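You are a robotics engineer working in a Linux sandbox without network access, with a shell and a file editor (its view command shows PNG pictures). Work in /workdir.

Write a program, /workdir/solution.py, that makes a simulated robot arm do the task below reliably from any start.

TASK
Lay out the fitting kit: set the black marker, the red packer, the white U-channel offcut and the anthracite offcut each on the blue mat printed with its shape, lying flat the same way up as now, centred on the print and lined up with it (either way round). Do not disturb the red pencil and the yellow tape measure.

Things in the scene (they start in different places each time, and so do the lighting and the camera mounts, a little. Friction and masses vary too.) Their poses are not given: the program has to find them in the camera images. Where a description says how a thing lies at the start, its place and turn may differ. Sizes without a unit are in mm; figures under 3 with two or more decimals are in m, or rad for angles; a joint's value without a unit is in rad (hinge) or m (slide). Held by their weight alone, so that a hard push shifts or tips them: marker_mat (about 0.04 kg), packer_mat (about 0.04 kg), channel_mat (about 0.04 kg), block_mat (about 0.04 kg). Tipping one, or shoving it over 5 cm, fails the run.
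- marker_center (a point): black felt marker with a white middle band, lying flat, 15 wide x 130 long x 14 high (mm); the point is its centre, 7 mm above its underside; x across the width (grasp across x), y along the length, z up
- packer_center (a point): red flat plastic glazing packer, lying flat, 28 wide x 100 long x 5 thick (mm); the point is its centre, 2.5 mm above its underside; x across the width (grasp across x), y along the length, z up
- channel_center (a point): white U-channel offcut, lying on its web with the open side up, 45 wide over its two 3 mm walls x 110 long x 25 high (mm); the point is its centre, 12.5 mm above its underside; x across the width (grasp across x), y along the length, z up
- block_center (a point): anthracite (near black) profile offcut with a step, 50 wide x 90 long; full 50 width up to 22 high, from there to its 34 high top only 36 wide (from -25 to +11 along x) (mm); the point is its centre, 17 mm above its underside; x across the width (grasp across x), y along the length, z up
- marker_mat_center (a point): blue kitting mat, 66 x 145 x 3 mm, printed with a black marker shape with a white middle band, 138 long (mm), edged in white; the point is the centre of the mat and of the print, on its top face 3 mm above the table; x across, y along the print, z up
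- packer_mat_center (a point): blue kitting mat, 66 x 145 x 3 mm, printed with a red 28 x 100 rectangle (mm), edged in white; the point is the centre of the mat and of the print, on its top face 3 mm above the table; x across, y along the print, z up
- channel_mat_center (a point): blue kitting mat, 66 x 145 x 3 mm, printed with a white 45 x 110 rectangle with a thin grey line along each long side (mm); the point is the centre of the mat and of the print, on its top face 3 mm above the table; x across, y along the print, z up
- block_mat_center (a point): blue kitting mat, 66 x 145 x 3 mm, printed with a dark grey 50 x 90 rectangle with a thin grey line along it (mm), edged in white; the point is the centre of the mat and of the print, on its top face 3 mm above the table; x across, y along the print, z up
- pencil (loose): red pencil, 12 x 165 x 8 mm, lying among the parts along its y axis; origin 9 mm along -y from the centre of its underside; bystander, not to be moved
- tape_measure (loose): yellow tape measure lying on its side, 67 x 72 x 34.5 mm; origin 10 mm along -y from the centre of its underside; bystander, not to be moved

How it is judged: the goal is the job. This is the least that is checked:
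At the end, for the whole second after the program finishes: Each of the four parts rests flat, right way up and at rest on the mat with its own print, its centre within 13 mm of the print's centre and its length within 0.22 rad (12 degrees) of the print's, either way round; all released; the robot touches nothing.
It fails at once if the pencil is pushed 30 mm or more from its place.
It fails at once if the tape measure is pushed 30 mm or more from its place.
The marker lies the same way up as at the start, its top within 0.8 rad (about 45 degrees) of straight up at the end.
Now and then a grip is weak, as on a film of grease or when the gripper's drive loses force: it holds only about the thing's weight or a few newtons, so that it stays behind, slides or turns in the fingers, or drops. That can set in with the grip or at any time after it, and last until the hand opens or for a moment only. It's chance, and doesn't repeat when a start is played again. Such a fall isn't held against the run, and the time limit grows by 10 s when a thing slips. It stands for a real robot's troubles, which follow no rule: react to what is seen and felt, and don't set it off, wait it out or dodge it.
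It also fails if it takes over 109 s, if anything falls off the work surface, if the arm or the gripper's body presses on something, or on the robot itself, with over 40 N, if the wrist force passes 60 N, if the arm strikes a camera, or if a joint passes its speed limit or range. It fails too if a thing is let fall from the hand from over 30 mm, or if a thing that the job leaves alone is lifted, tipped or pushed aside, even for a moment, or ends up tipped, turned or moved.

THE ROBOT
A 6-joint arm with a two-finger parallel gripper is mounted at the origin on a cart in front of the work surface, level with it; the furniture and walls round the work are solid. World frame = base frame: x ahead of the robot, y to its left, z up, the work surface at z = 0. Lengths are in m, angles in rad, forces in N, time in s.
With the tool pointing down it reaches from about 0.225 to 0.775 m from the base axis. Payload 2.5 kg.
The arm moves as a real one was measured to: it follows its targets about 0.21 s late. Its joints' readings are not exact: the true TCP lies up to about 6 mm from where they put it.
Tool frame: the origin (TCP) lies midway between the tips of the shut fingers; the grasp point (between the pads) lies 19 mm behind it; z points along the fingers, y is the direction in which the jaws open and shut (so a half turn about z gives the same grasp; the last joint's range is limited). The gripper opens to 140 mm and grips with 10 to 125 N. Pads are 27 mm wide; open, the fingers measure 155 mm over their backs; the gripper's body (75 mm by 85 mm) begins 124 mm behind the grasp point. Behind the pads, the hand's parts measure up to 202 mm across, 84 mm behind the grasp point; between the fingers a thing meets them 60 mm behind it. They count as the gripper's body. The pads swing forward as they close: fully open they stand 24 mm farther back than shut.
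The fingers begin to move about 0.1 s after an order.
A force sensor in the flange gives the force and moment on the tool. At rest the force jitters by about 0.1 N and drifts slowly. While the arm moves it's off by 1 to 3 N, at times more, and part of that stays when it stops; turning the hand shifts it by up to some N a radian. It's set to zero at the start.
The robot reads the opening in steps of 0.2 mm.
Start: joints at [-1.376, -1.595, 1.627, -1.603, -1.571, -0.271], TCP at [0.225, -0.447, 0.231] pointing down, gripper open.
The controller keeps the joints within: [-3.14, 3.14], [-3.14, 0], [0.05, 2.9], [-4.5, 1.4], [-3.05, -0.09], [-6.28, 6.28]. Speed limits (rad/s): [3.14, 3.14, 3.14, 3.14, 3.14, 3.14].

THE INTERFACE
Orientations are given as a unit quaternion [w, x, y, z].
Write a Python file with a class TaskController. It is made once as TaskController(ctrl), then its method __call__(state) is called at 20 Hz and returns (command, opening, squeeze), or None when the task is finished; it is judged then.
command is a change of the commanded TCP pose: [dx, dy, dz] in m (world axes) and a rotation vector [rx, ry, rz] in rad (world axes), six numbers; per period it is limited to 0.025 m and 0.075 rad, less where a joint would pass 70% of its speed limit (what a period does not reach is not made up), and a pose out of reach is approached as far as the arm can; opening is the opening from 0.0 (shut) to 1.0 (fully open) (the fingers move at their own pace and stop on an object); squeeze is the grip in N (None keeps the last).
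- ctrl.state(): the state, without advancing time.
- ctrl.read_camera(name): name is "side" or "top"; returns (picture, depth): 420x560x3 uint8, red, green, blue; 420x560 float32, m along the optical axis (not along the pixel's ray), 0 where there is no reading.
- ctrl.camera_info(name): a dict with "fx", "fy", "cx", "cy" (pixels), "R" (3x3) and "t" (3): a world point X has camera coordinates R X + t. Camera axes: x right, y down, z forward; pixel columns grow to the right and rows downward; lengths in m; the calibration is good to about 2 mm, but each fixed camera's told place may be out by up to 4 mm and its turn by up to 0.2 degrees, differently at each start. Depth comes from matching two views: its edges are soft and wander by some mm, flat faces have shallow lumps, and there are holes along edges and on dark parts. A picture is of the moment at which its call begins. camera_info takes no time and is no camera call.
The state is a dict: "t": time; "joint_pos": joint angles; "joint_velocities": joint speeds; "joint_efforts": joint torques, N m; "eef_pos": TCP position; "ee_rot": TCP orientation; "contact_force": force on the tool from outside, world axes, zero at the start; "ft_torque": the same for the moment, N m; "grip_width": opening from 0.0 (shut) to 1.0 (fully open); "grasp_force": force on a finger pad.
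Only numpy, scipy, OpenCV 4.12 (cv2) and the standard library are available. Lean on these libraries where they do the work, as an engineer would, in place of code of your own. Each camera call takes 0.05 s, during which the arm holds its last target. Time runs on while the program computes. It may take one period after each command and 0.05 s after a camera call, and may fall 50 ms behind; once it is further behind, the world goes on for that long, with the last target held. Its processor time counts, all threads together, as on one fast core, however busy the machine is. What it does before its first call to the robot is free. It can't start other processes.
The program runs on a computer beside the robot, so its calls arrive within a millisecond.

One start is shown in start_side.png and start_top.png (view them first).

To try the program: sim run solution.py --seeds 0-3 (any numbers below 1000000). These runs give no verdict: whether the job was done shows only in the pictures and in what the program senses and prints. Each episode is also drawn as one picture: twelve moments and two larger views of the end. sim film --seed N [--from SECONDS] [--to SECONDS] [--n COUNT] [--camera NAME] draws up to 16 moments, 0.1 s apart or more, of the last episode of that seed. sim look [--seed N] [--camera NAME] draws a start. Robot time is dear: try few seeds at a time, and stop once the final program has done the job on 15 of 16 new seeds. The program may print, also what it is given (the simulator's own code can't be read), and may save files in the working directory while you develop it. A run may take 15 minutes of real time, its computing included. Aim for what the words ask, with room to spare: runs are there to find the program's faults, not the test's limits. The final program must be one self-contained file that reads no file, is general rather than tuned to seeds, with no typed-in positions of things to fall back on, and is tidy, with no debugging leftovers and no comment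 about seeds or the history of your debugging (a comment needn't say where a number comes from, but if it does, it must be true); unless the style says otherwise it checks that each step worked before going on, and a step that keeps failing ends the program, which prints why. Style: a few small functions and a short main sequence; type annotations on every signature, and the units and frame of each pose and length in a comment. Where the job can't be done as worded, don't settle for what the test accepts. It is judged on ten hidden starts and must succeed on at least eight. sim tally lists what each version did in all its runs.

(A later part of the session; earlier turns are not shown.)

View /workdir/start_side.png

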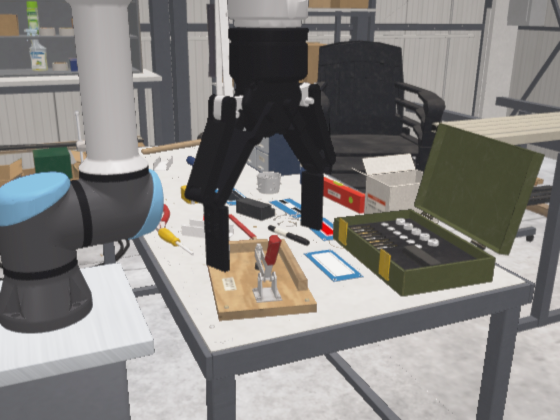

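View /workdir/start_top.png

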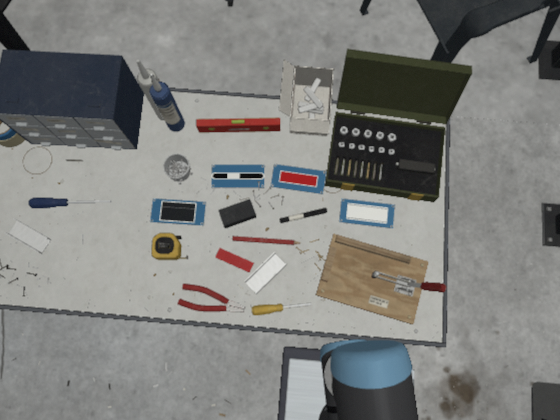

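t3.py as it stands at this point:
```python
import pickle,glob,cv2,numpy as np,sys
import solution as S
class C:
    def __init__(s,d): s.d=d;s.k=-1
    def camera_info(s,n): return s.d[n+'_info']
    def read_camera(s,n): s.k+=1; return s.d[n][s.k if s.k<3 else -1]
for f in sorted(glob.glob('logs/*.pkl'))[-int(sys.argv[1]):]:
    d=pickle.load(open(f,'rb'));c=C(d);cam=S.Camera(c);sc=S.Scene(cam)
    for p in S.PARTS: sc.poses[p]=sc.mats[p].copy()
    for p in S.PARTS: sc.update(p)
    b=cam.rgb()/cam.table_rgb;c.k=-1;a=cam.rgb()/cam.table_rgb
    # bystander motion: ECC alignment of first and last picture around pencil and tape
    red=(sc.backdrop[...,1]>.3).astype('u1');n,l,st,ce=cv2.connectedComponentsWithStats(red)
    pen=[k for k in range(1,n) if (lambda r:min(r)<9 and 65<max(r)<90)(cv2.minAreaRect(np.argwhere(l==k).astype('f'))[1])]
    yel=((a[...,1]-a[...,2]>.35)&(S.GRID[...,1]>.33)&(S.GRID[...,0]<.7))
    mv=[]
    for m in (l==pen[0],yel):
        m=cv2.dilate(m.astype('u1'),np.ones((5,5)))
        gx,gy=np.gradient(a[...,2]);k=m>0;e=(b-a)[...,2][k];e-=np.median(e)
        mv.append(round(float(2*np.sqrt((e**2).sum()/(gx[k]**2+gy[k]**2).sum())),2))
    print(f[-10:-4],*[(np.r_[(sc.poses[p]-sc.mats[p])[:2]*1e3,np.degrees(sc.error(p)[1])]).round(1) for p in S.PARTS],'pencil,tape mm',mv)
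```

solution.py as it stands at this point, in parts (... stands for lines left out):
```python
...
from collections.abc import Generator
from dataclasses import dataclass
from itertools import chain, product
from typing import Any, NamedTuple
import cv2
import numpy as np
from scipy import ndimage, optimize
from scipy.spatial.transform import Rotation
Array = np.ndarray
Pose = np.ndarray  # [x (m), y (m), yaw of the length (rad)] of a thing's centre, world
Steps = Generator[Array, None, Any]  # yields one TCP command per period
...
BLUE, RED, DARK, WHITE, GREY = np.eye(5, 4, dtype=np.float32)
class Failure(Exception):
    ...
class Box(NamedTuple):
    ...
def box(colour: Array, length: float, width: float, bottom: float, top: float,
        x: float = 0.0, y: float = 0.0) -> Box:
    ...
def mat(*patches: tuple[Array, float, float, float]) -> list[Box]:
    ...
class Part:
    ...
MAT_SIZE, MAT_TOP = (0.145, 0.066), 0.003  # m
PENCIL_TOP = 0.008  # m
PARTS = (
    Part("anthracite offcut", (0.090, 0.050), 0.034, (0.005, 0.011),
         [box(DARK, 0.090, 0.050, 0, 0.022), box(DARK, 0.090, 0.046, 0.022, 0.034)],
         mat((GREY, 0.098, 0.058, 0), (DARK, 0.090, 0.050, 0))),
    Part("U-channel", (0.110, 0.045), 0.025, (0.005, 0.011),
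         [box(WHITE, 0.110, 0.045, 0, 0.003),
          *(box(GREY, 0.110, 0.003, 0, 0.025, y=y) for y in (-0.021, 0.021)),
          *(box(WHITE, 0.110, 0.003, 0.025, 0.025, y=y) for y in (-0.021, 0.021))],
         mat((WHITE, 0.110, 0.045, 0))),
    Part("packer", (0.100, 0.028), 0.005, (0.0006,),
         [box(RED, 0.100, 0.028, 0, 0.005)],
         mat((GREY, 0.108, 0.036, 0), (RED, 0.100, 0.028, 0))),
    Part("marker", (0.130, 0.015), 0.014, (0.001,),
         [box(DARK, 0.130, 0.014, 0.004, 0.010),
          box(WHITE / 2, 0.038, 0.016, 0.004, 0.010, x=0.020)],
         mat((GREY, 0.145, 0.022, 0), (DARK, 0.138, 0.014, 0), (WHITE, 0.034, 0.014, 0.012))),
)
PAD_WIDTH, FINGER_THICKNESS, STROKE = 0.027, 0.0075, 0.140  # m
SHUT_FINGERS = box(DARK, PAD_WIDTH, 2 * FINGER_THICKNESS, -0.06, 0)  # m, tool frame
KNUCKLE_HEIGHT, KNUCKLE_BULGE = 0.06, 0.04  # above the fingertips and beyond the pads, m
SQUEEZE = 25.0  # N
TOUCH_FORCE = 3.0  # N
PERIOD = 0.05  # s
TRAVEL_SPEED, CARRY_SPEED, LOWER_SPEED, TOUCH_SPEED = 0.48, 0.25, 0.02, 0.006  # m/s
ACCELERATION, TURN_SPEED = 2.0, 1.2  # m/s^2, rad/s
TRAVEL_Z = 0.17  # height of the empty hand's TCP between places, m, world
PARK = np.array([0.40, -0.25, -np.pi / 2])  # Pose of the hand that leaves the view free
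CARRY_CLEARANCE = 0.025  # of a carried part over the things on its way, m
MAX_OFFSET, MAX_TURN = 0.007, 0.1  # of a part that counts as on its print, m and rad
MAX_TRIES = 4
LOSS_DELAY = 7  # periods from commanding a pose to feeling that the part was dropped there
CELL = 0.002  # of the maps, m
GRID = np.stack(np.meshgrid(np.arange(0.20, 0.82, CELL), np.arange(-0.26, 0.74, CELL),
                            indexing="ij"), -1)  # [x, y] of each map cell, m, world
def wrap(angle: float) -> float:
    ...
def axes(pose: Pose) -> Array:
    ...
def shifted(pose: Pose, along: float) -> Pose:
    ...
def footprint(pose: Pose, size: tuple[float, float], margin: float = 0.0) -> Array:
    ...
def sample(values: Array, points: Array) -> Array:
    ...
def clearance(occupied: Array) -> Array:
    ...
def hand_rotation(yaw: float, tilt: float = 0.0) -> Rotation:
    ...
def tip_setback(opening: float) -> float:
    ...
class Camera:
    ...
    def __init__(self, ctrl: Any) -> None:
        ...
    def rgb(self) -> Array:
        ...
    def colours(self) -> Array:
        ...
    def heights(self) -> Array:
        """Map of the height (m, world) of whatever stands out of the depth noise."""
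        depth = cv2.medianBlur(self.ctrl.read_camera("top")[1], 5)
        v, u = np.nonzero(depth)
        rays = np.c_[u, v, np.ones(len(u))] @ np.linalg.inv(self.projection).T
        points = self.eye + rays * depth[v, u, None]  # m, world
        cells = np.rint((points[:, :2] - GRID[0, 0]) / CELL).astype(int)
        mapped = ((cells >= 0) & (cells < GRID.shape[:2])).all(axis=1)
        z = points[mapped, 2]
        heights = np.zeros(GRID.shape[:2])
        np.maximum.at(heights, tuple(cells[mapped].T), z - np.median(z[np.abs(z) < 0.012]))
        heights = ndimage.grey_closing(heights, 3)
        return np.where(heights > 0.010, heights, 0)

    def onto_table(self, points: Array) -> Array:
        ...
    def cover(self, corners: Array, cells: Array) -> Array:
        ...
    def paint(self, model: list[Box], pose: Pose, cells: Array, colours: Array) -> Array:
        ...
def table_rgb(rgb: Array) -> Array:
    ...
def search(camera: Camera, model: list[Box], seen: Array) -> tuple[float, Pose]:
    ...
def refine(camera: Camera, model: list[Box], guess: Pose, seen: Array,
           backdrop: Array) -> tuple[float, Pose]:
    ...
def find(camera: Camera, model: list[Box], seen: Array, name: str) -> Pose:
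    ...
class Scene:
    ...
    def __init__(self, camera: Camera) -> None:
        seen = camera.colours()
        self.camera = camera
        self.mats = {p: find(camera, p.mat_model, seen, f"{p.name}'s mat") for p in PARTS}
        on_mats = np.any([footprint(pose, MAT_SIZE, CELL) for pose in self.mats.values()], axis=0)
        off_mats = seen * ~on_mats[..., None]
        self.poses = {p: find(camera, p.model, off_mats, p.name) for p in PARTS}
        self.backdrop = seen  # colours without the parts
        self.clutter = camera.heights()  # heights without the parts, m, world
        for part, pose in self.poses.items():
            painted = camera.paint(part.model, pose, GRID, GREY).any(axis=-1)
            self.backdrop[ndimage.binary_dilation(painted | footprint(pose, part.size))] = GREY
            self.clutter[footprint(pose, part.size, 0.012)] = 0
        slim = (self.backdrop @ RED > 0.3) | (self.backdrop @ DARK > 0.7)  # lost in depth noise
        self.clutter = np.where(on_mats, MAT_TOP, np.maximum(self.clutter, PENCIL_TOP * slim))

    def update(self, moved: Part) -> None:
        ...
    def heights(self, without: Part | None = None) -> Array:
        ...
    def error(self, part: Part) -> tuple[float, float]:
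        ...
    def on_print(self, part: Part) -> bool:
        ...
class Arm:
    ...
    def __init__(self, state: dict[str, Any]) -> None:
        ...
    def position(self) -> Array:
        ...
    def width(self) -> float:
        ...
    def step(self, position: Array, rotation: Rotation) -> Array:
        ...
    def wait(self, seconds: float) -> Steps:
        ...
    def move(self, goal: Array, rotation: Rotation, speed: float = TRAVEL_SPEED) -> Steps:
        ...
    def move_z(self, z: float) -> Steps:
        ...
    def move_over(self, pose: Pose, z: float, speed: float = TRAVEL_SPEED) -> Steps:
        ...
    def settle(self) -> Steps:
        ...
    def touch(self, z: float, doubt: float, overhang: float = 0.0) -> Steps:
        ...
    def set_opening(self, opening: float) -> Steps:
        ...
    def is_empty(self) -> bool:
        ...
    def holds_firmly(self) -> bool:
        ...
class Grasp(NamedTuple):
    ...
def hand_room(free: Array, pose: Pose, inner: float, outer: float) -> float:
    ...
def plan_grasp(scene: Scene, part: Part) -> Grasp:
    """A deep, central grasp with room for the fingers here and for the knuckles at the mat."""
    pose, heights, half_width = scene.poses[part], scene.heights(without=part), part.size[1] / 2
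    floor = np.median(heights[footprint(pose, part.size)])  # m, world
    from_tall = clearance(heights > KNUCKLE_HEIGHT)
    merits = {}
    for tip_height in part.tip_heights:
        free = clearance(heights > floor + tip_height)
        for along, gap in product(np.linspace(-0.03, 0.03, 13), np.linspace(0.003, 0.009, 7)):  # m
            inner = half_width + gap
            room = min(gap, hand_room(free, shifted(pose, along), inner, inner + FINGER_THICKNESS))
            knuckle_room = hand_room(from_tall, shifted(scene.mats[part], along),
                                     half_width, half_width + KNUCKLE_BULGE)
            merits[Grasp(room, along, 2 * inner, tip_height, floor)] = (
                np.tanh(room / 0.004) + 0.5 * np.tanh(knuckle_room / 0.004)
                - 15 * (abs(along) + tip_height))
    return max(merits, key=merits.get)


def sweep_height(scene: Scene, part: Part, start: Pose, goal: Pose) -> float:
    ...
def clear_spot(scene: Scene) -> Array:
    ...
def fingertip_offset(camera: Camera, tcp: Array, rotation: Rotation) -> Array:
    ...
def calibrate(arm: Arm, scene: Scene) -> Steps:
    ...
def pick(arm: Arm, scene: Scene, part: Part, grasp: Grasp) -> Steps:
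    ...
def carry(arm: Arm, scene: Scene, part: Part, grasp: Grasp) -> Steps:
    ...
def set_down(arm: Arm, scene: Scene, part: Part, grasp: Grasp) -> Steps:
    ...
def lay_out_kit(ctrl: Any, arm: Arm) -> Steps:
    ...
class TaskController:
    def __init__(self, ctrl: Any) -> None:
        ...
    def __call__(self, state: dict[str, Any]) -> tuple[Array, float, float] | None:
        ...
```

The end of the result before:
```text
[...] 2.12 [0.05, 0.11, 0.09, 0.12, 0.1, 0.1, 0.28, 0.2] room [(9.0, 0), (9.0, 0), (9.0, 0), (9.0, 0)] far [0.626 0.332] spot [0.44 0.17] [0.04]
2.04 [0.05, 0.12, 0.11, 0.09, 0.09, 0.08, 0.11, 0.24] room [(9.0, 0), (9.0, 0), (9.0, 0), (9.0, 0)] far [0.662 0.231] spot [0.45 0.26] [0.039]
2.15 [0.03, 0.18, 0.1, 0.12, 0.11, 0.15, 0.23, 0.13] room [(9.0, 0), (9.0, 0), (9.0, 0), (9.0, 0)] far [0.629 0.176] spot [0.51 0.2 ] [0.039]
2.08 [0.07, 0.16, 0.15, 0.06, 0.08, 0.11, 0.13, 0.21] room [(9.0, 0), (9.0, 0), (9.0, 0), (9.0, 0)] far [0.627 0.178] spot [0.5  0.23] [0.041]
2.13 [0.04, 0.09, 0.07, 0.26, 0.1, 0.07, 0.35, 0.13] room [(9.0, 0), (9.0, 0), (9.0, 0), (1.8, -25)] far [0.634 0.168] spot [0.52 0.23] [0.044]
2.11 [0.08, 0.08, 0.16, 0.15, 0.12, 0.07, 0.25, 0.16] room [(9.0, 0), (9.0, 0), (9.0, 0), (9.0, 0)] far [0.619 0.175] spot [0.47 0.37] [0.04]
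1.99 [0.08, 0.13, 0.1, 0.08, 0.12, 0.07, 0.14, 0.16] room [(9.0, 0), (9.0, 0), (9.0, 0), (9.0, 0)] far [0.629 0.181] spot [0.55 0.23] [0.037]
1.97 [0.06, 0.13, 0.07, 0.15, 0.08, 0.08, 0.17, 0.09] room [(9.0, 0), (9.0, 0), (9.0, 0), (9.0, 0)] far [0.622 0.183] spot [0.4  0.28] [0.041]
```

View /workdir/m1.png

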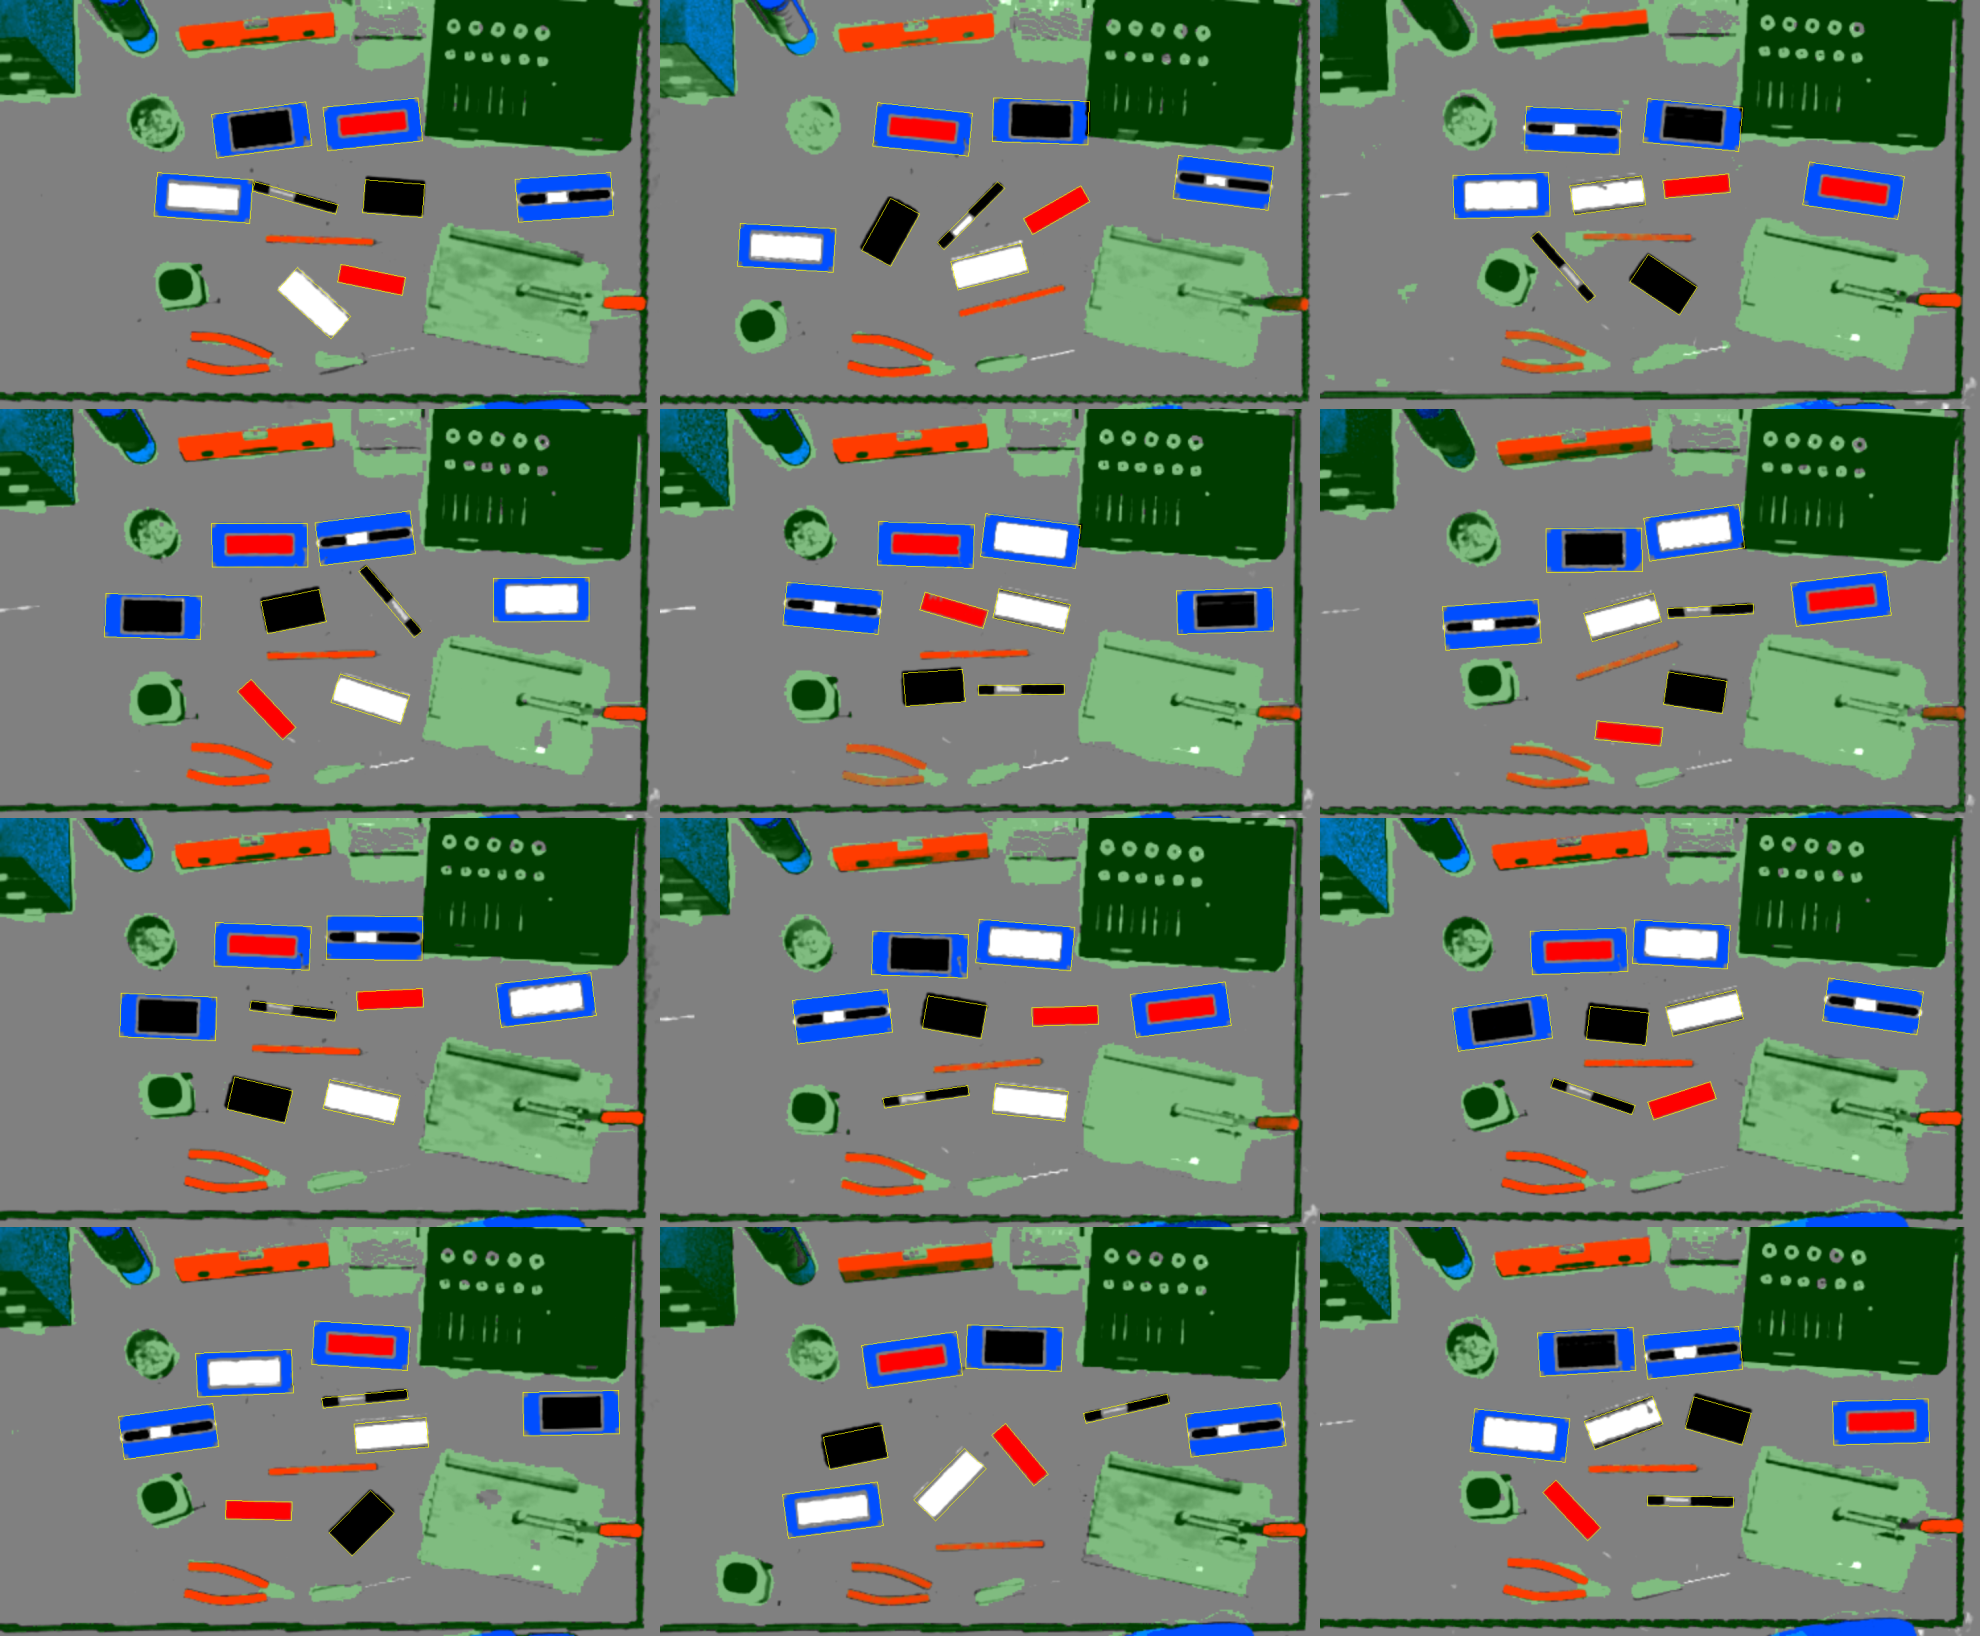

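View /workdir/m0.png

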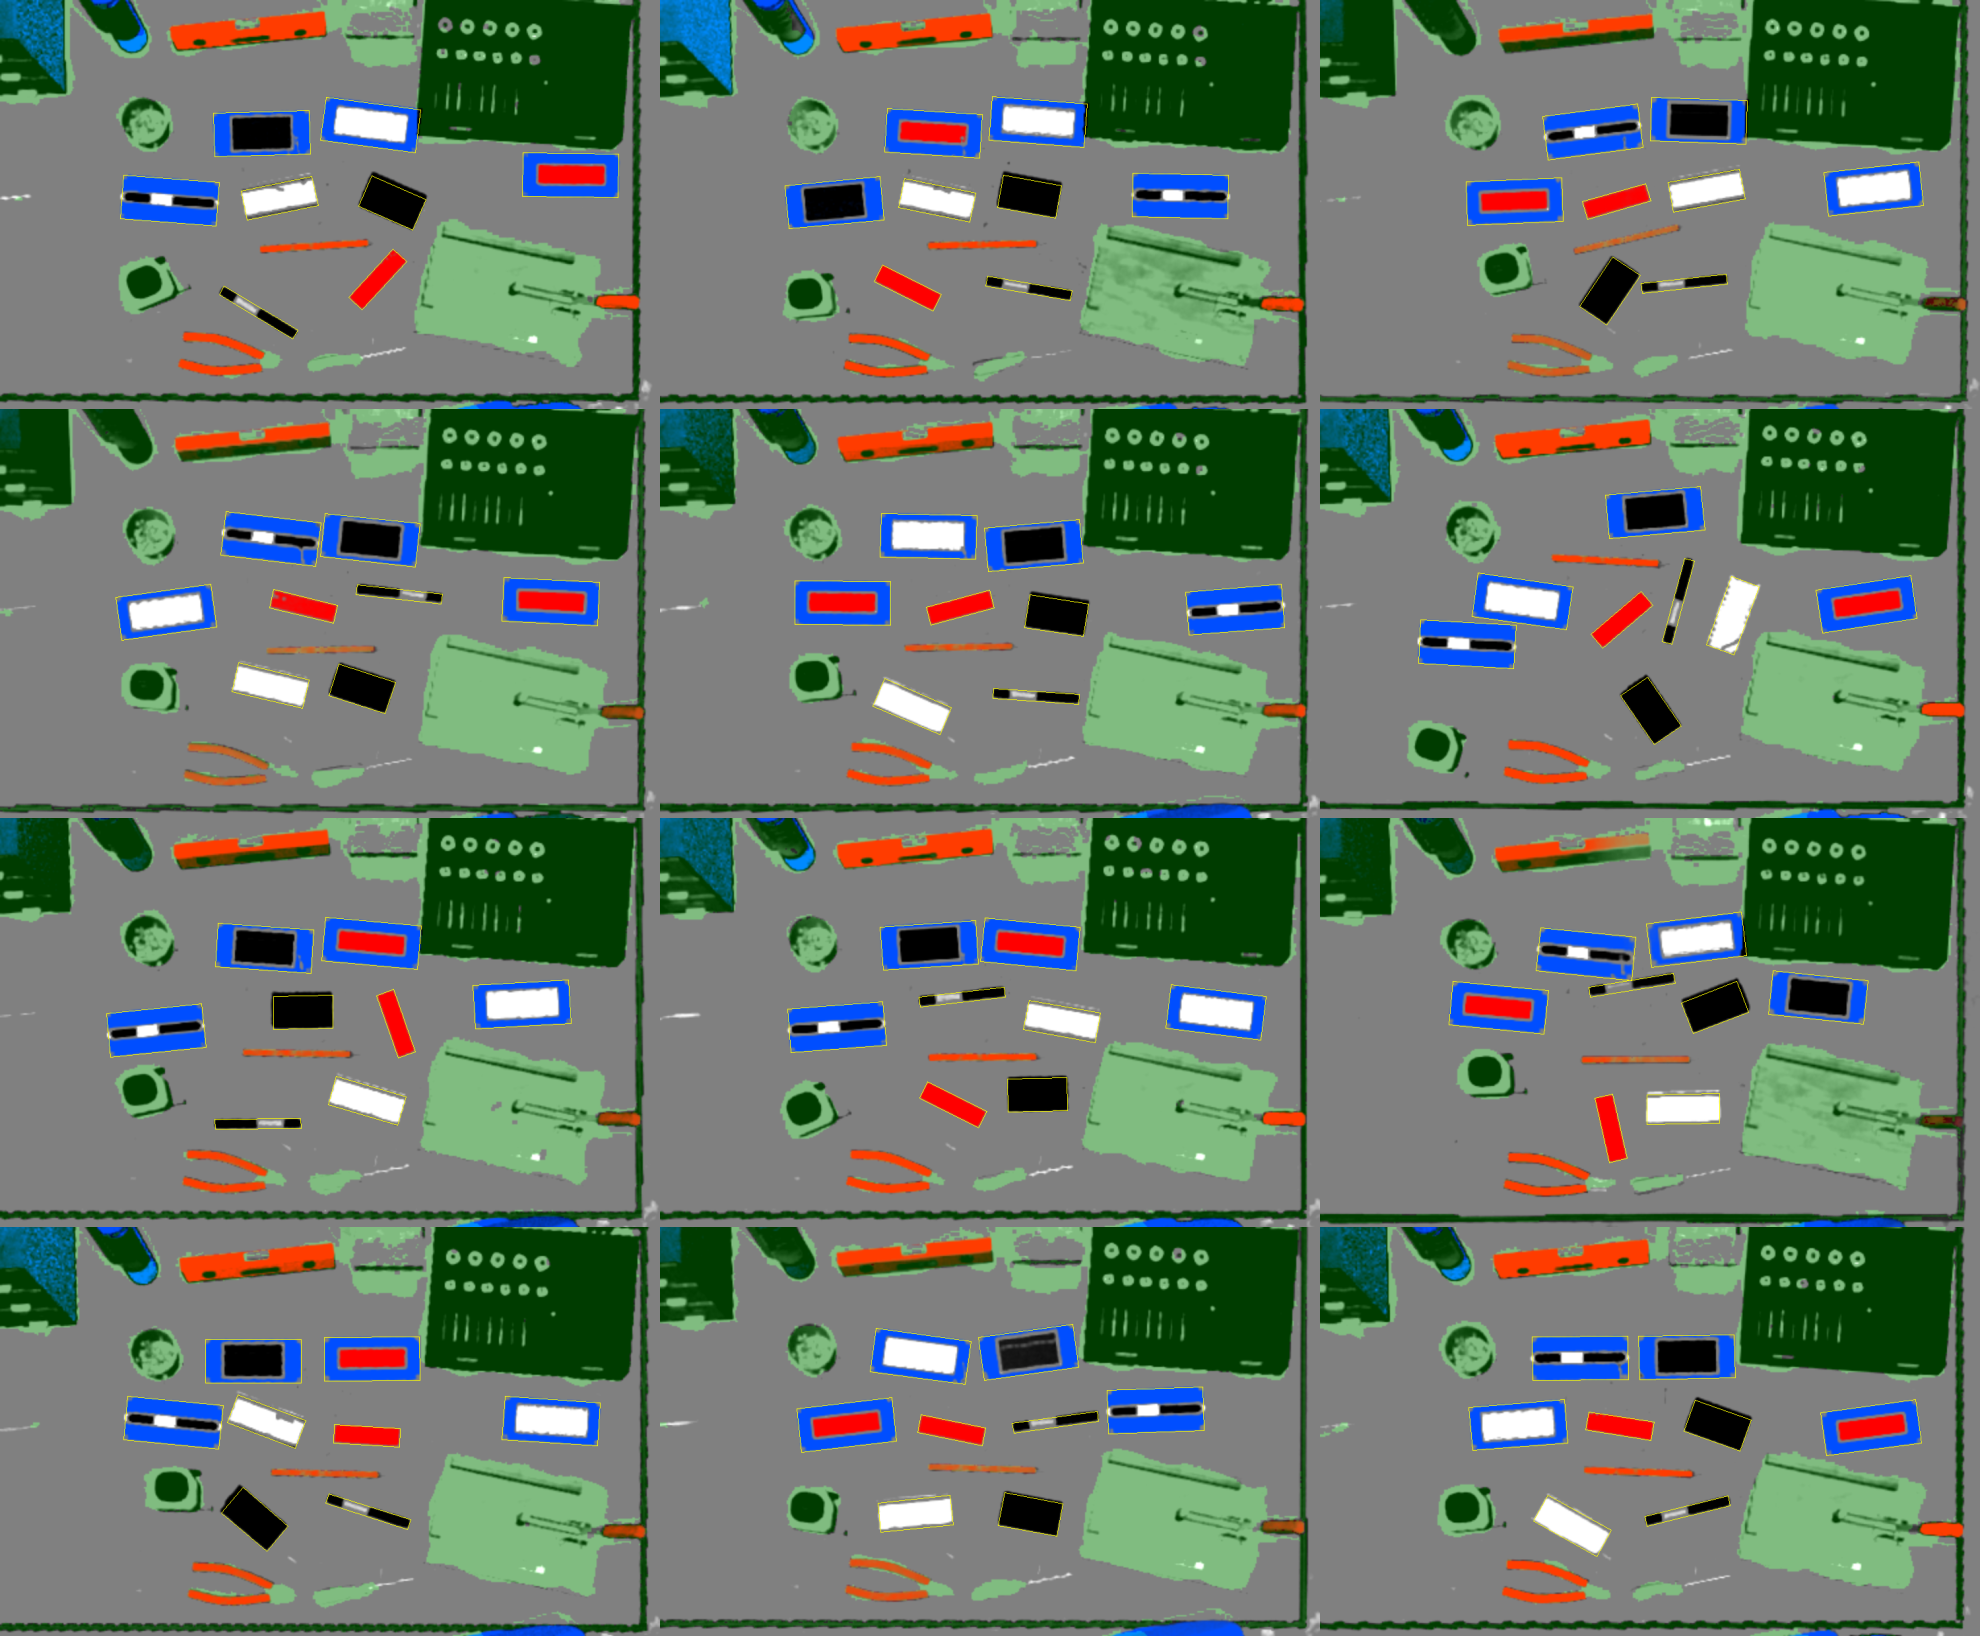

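```bash
cd /workdir; python3 - <<'E'
s=open('solution.py').read()
def rep(a,b):
    global s
    assert s.count(a)==1,a
    s=s.replace(a,b)
rep("(0.0006,)","(0.0006, 0.0034)");rep("(0.001,)","(0.001, 0.004)")
rep("- 15 * (abs(along) + tip_height))","- 15 * abs(along) - tip_height / part.height)")
rep("self.backdrop @ RED > 0.3","self.backdrop @ RED > 0.1")
rep("        return np.where(heights > 0.010, heights, 0)\n","""        looks_bare = (np.abs(self.rgb() / self.table_rgb - 1) < 0.1).all(axis=-1)
        return np.where(heights > np.where(looks_bare, 0.020, 0.010), heights, 0)
""")
open('solution.py','w').write(s)
E
sed -i 's/s.k if s.k<3/s.k if s.k<4/' t3.py
cat > inject.py <<'E'


_carry = carry; _done = set()
def carry(arm, scene, part, grasp):
    g = _carry(arm, scene, part, grasp)
    rng = np.random.default_rng(int(scene.poses[part][0] * 1e6))
    d0 = np.linalg.norm(arm.position[:2] - scene.mats[part][:2]); trig = rng.choice([0.03, 0.06, d0 * .5]); k = 0
    if part in _done or len(_done) >= 3 or (part is PARTS[0] and rng.random() < .5): trig = -1
    for c in g:
        if np.linalg.norm(arm.position[:2] - scene.mats[part][:2]) < trig:
            _done.add(part); k += 1; arm.opening = part.size[1] + .003 if k < 6 else 0.
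        yield c
    arm.opening = 0.
E
cat solution.py logtail.py inject.py > inj.py; sim run inj.py --seeds 22,40 | grep -v 'DBG calib\|DBG offset'; python3 t3.py 2
cat > seq.py <<'E'
import pickle,glob,cv2,numpy as np,sys
rows=[]
for f in ([g for k in sys.argv[1:] for g in glob.glob(f'logs/*{k}.pkl')] or sorted(glob.glob('logs/*.pkl'))[-2:]):
    d=pickle.load(open(f,'rb'))
    ims=[cv2.resize(p[0][120:320,120:450,::-1],None,fx=1.5,fy=1.5,interpolation=cv2.INTER_CUBIC) for p in d['top'][:1]+d['top'][5:]]
    ims+=[ims[0]*0]*(-len(ims)%4)
    rows+=[np.hstack(ims[j:j+4]) for j in range(0,len(ims),4)]
cv2.imwrite('m0.png',np.vstack(rows))
E
python3 seq.py
```

View /workdir/m0.png

```text
seed 22: ran (83.78 s, 5.38 s of it while the program computed)
  peaks (forces smoothed over 0.04 s; joint_speed as a share of its limit): {'wrist_N': 12.87, 'joint_speed': 0.61}
  printed:
    DBG pick anthracite offcut [0.009, 0.0, 0.068, 0.005, 0.0] 0.0 48.9 26.3 14.0667
    DBG down 0.0004 48.9 26.3 18.7667
    anthracite offcut: 0.0015 m and 0.005 rad off its print
    DBG pick U-channel [0.009, 0.0, 0.063, 0.005, 0.0] 0.0 43.9 25.5 27.4583
    U-channel: dropped on the way
    U-channel: 0.0574 m and 0.060 rad off its print
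    DBG pick packer [0.009, 0.0, 0.046, 0.0006, 0.0] 0.0002 26.2 24.7 38.6417
    packer: dropped on the way
    packer: 0.0662 m and 0.161 rad off its print
    DBG pick marker [0.009, 0.0, 0.033, 0.001, 0.0] 0.0002 12.0 26.2 49.9333
    marker: dropped on the way
    marker: 0.0594 m and 0.549 rad off its print
    DBG pick marker [0.009, 0.0, 0.033, 0.004, 0.0] 0.0 13.4 3.4 59.0
    marker: no firm grip
    DBG pick marker [0.009, 0.0, 0.033, 0.004, 0.0] 0.0 12.0 26.9 60.3
    DBG down -0.0006 12.0 27.3 65.0
    marker: 0.0010 m and 0.006 rad off its print
    DBG pick packer [0.004, -0.005, 0.036, 0.0006, 0.0] 0.0002 26.2 25.1 74.6
    DBG down 0.0004 26.2 25.2 78.4
    packer: 0.0002 m and 0.010 rad off its print
    Stopped: there is no room for the fingers beside the U-channel.
    weak [30.36] [30.36] 1
    log /workdir/logs/1799216698127252323.pkl
seed 40: ran (83.52 s, 5.27 s of it while the program computed)
  peaks (forces smoothed over 0.04 s; joint_speed as a share of its limit): {'wrist_N': 13.91, 'joint_speed': 0.47}
  printed:
    DBG pick anthracite offcut [0.009, 0.0, 0.068, 0.005, 0.0] 0.0 48.9 25.8 15.3833
    anthracite offcut: dropped on the way
    anthracite offcut: 0.0052 m and 0.096 rad off its print
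    DBG pick U-channel [0.009, 0.0, 0.063, 0.005, 0.0] 0.0 44.8 6.3 26.1667
    U-channel: no firm grip
    DBG pick U-channel [0.009, 0.0, 0.063, 0.005, 0.0] 0.0 43.9 25.4 27.4667
    U-channel: dropped on the way
    U-channel: 0.0347 m and 0.045 rad off its print
    DBG pick U-channel [0.009, 0.0, 0.063, 0.005, 0.003] 0.003 43.9 25.2 37.125
    DBG down 0.0001 43.9 25.4 40.875
    U-channel: 0.0041 m and 0.007 rad off its print
    DBG pick packer [0.009, 0.0, 0.046, 0.0006, 0.0] 0.0002 26.2 24.9 49.4167
    packer: dropped on the way
    packer: 0.0401 m and 0.024 rad off its print
    DBG pick packer [0.009, 0.0, 0.046, 0.0034, 0.0] 0.0 27.9 3.2 58.4
    packer: no firm grip
    DBG pick packer [0.009, 0.0, 0.046, 0.0034, 0.0] 0.0 26.1 24.7 59.7
    DBG down -0.0002 26.1 25.0 63.5
    packer: 0.0024 m and 0.020 rad off its print
    DBG pick marker [0.009, 0.0, 0.033, 0.001, 0.0] 0.0001 12.0 25.9 72.475
    DBG down 0.0004 12.0 26.0 77.875
    marker: 0.0012 m and 0.008 rad off its print
    All four parts are on their prints.
    weak [17.88, 17.93, 30.92] [17.88, 17.93, 30.92] 3
    log /workdir/logs/1799216702354721836.pkl
seed 22 drawn, picture: /workdir/pics/film_47_22.png
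seed 40 drawn, picture: /workdir/pics/film_47_40.png
2 run
252323 [-1.9 -0.1  0.5] [-54.4  18.1   4.6] [ 0.1 -0.1  0.6] [-0.8  0.6  0.3] pencil,tape mm [0.07, 0.13]
721836 [ 1.1 -5.1  5.5] [-3.9  1.3  0.4] [-2.4 -0.   1.1] [-1.1  0.6  0.4] pencil,tape mm [0.09, 0.15]
```

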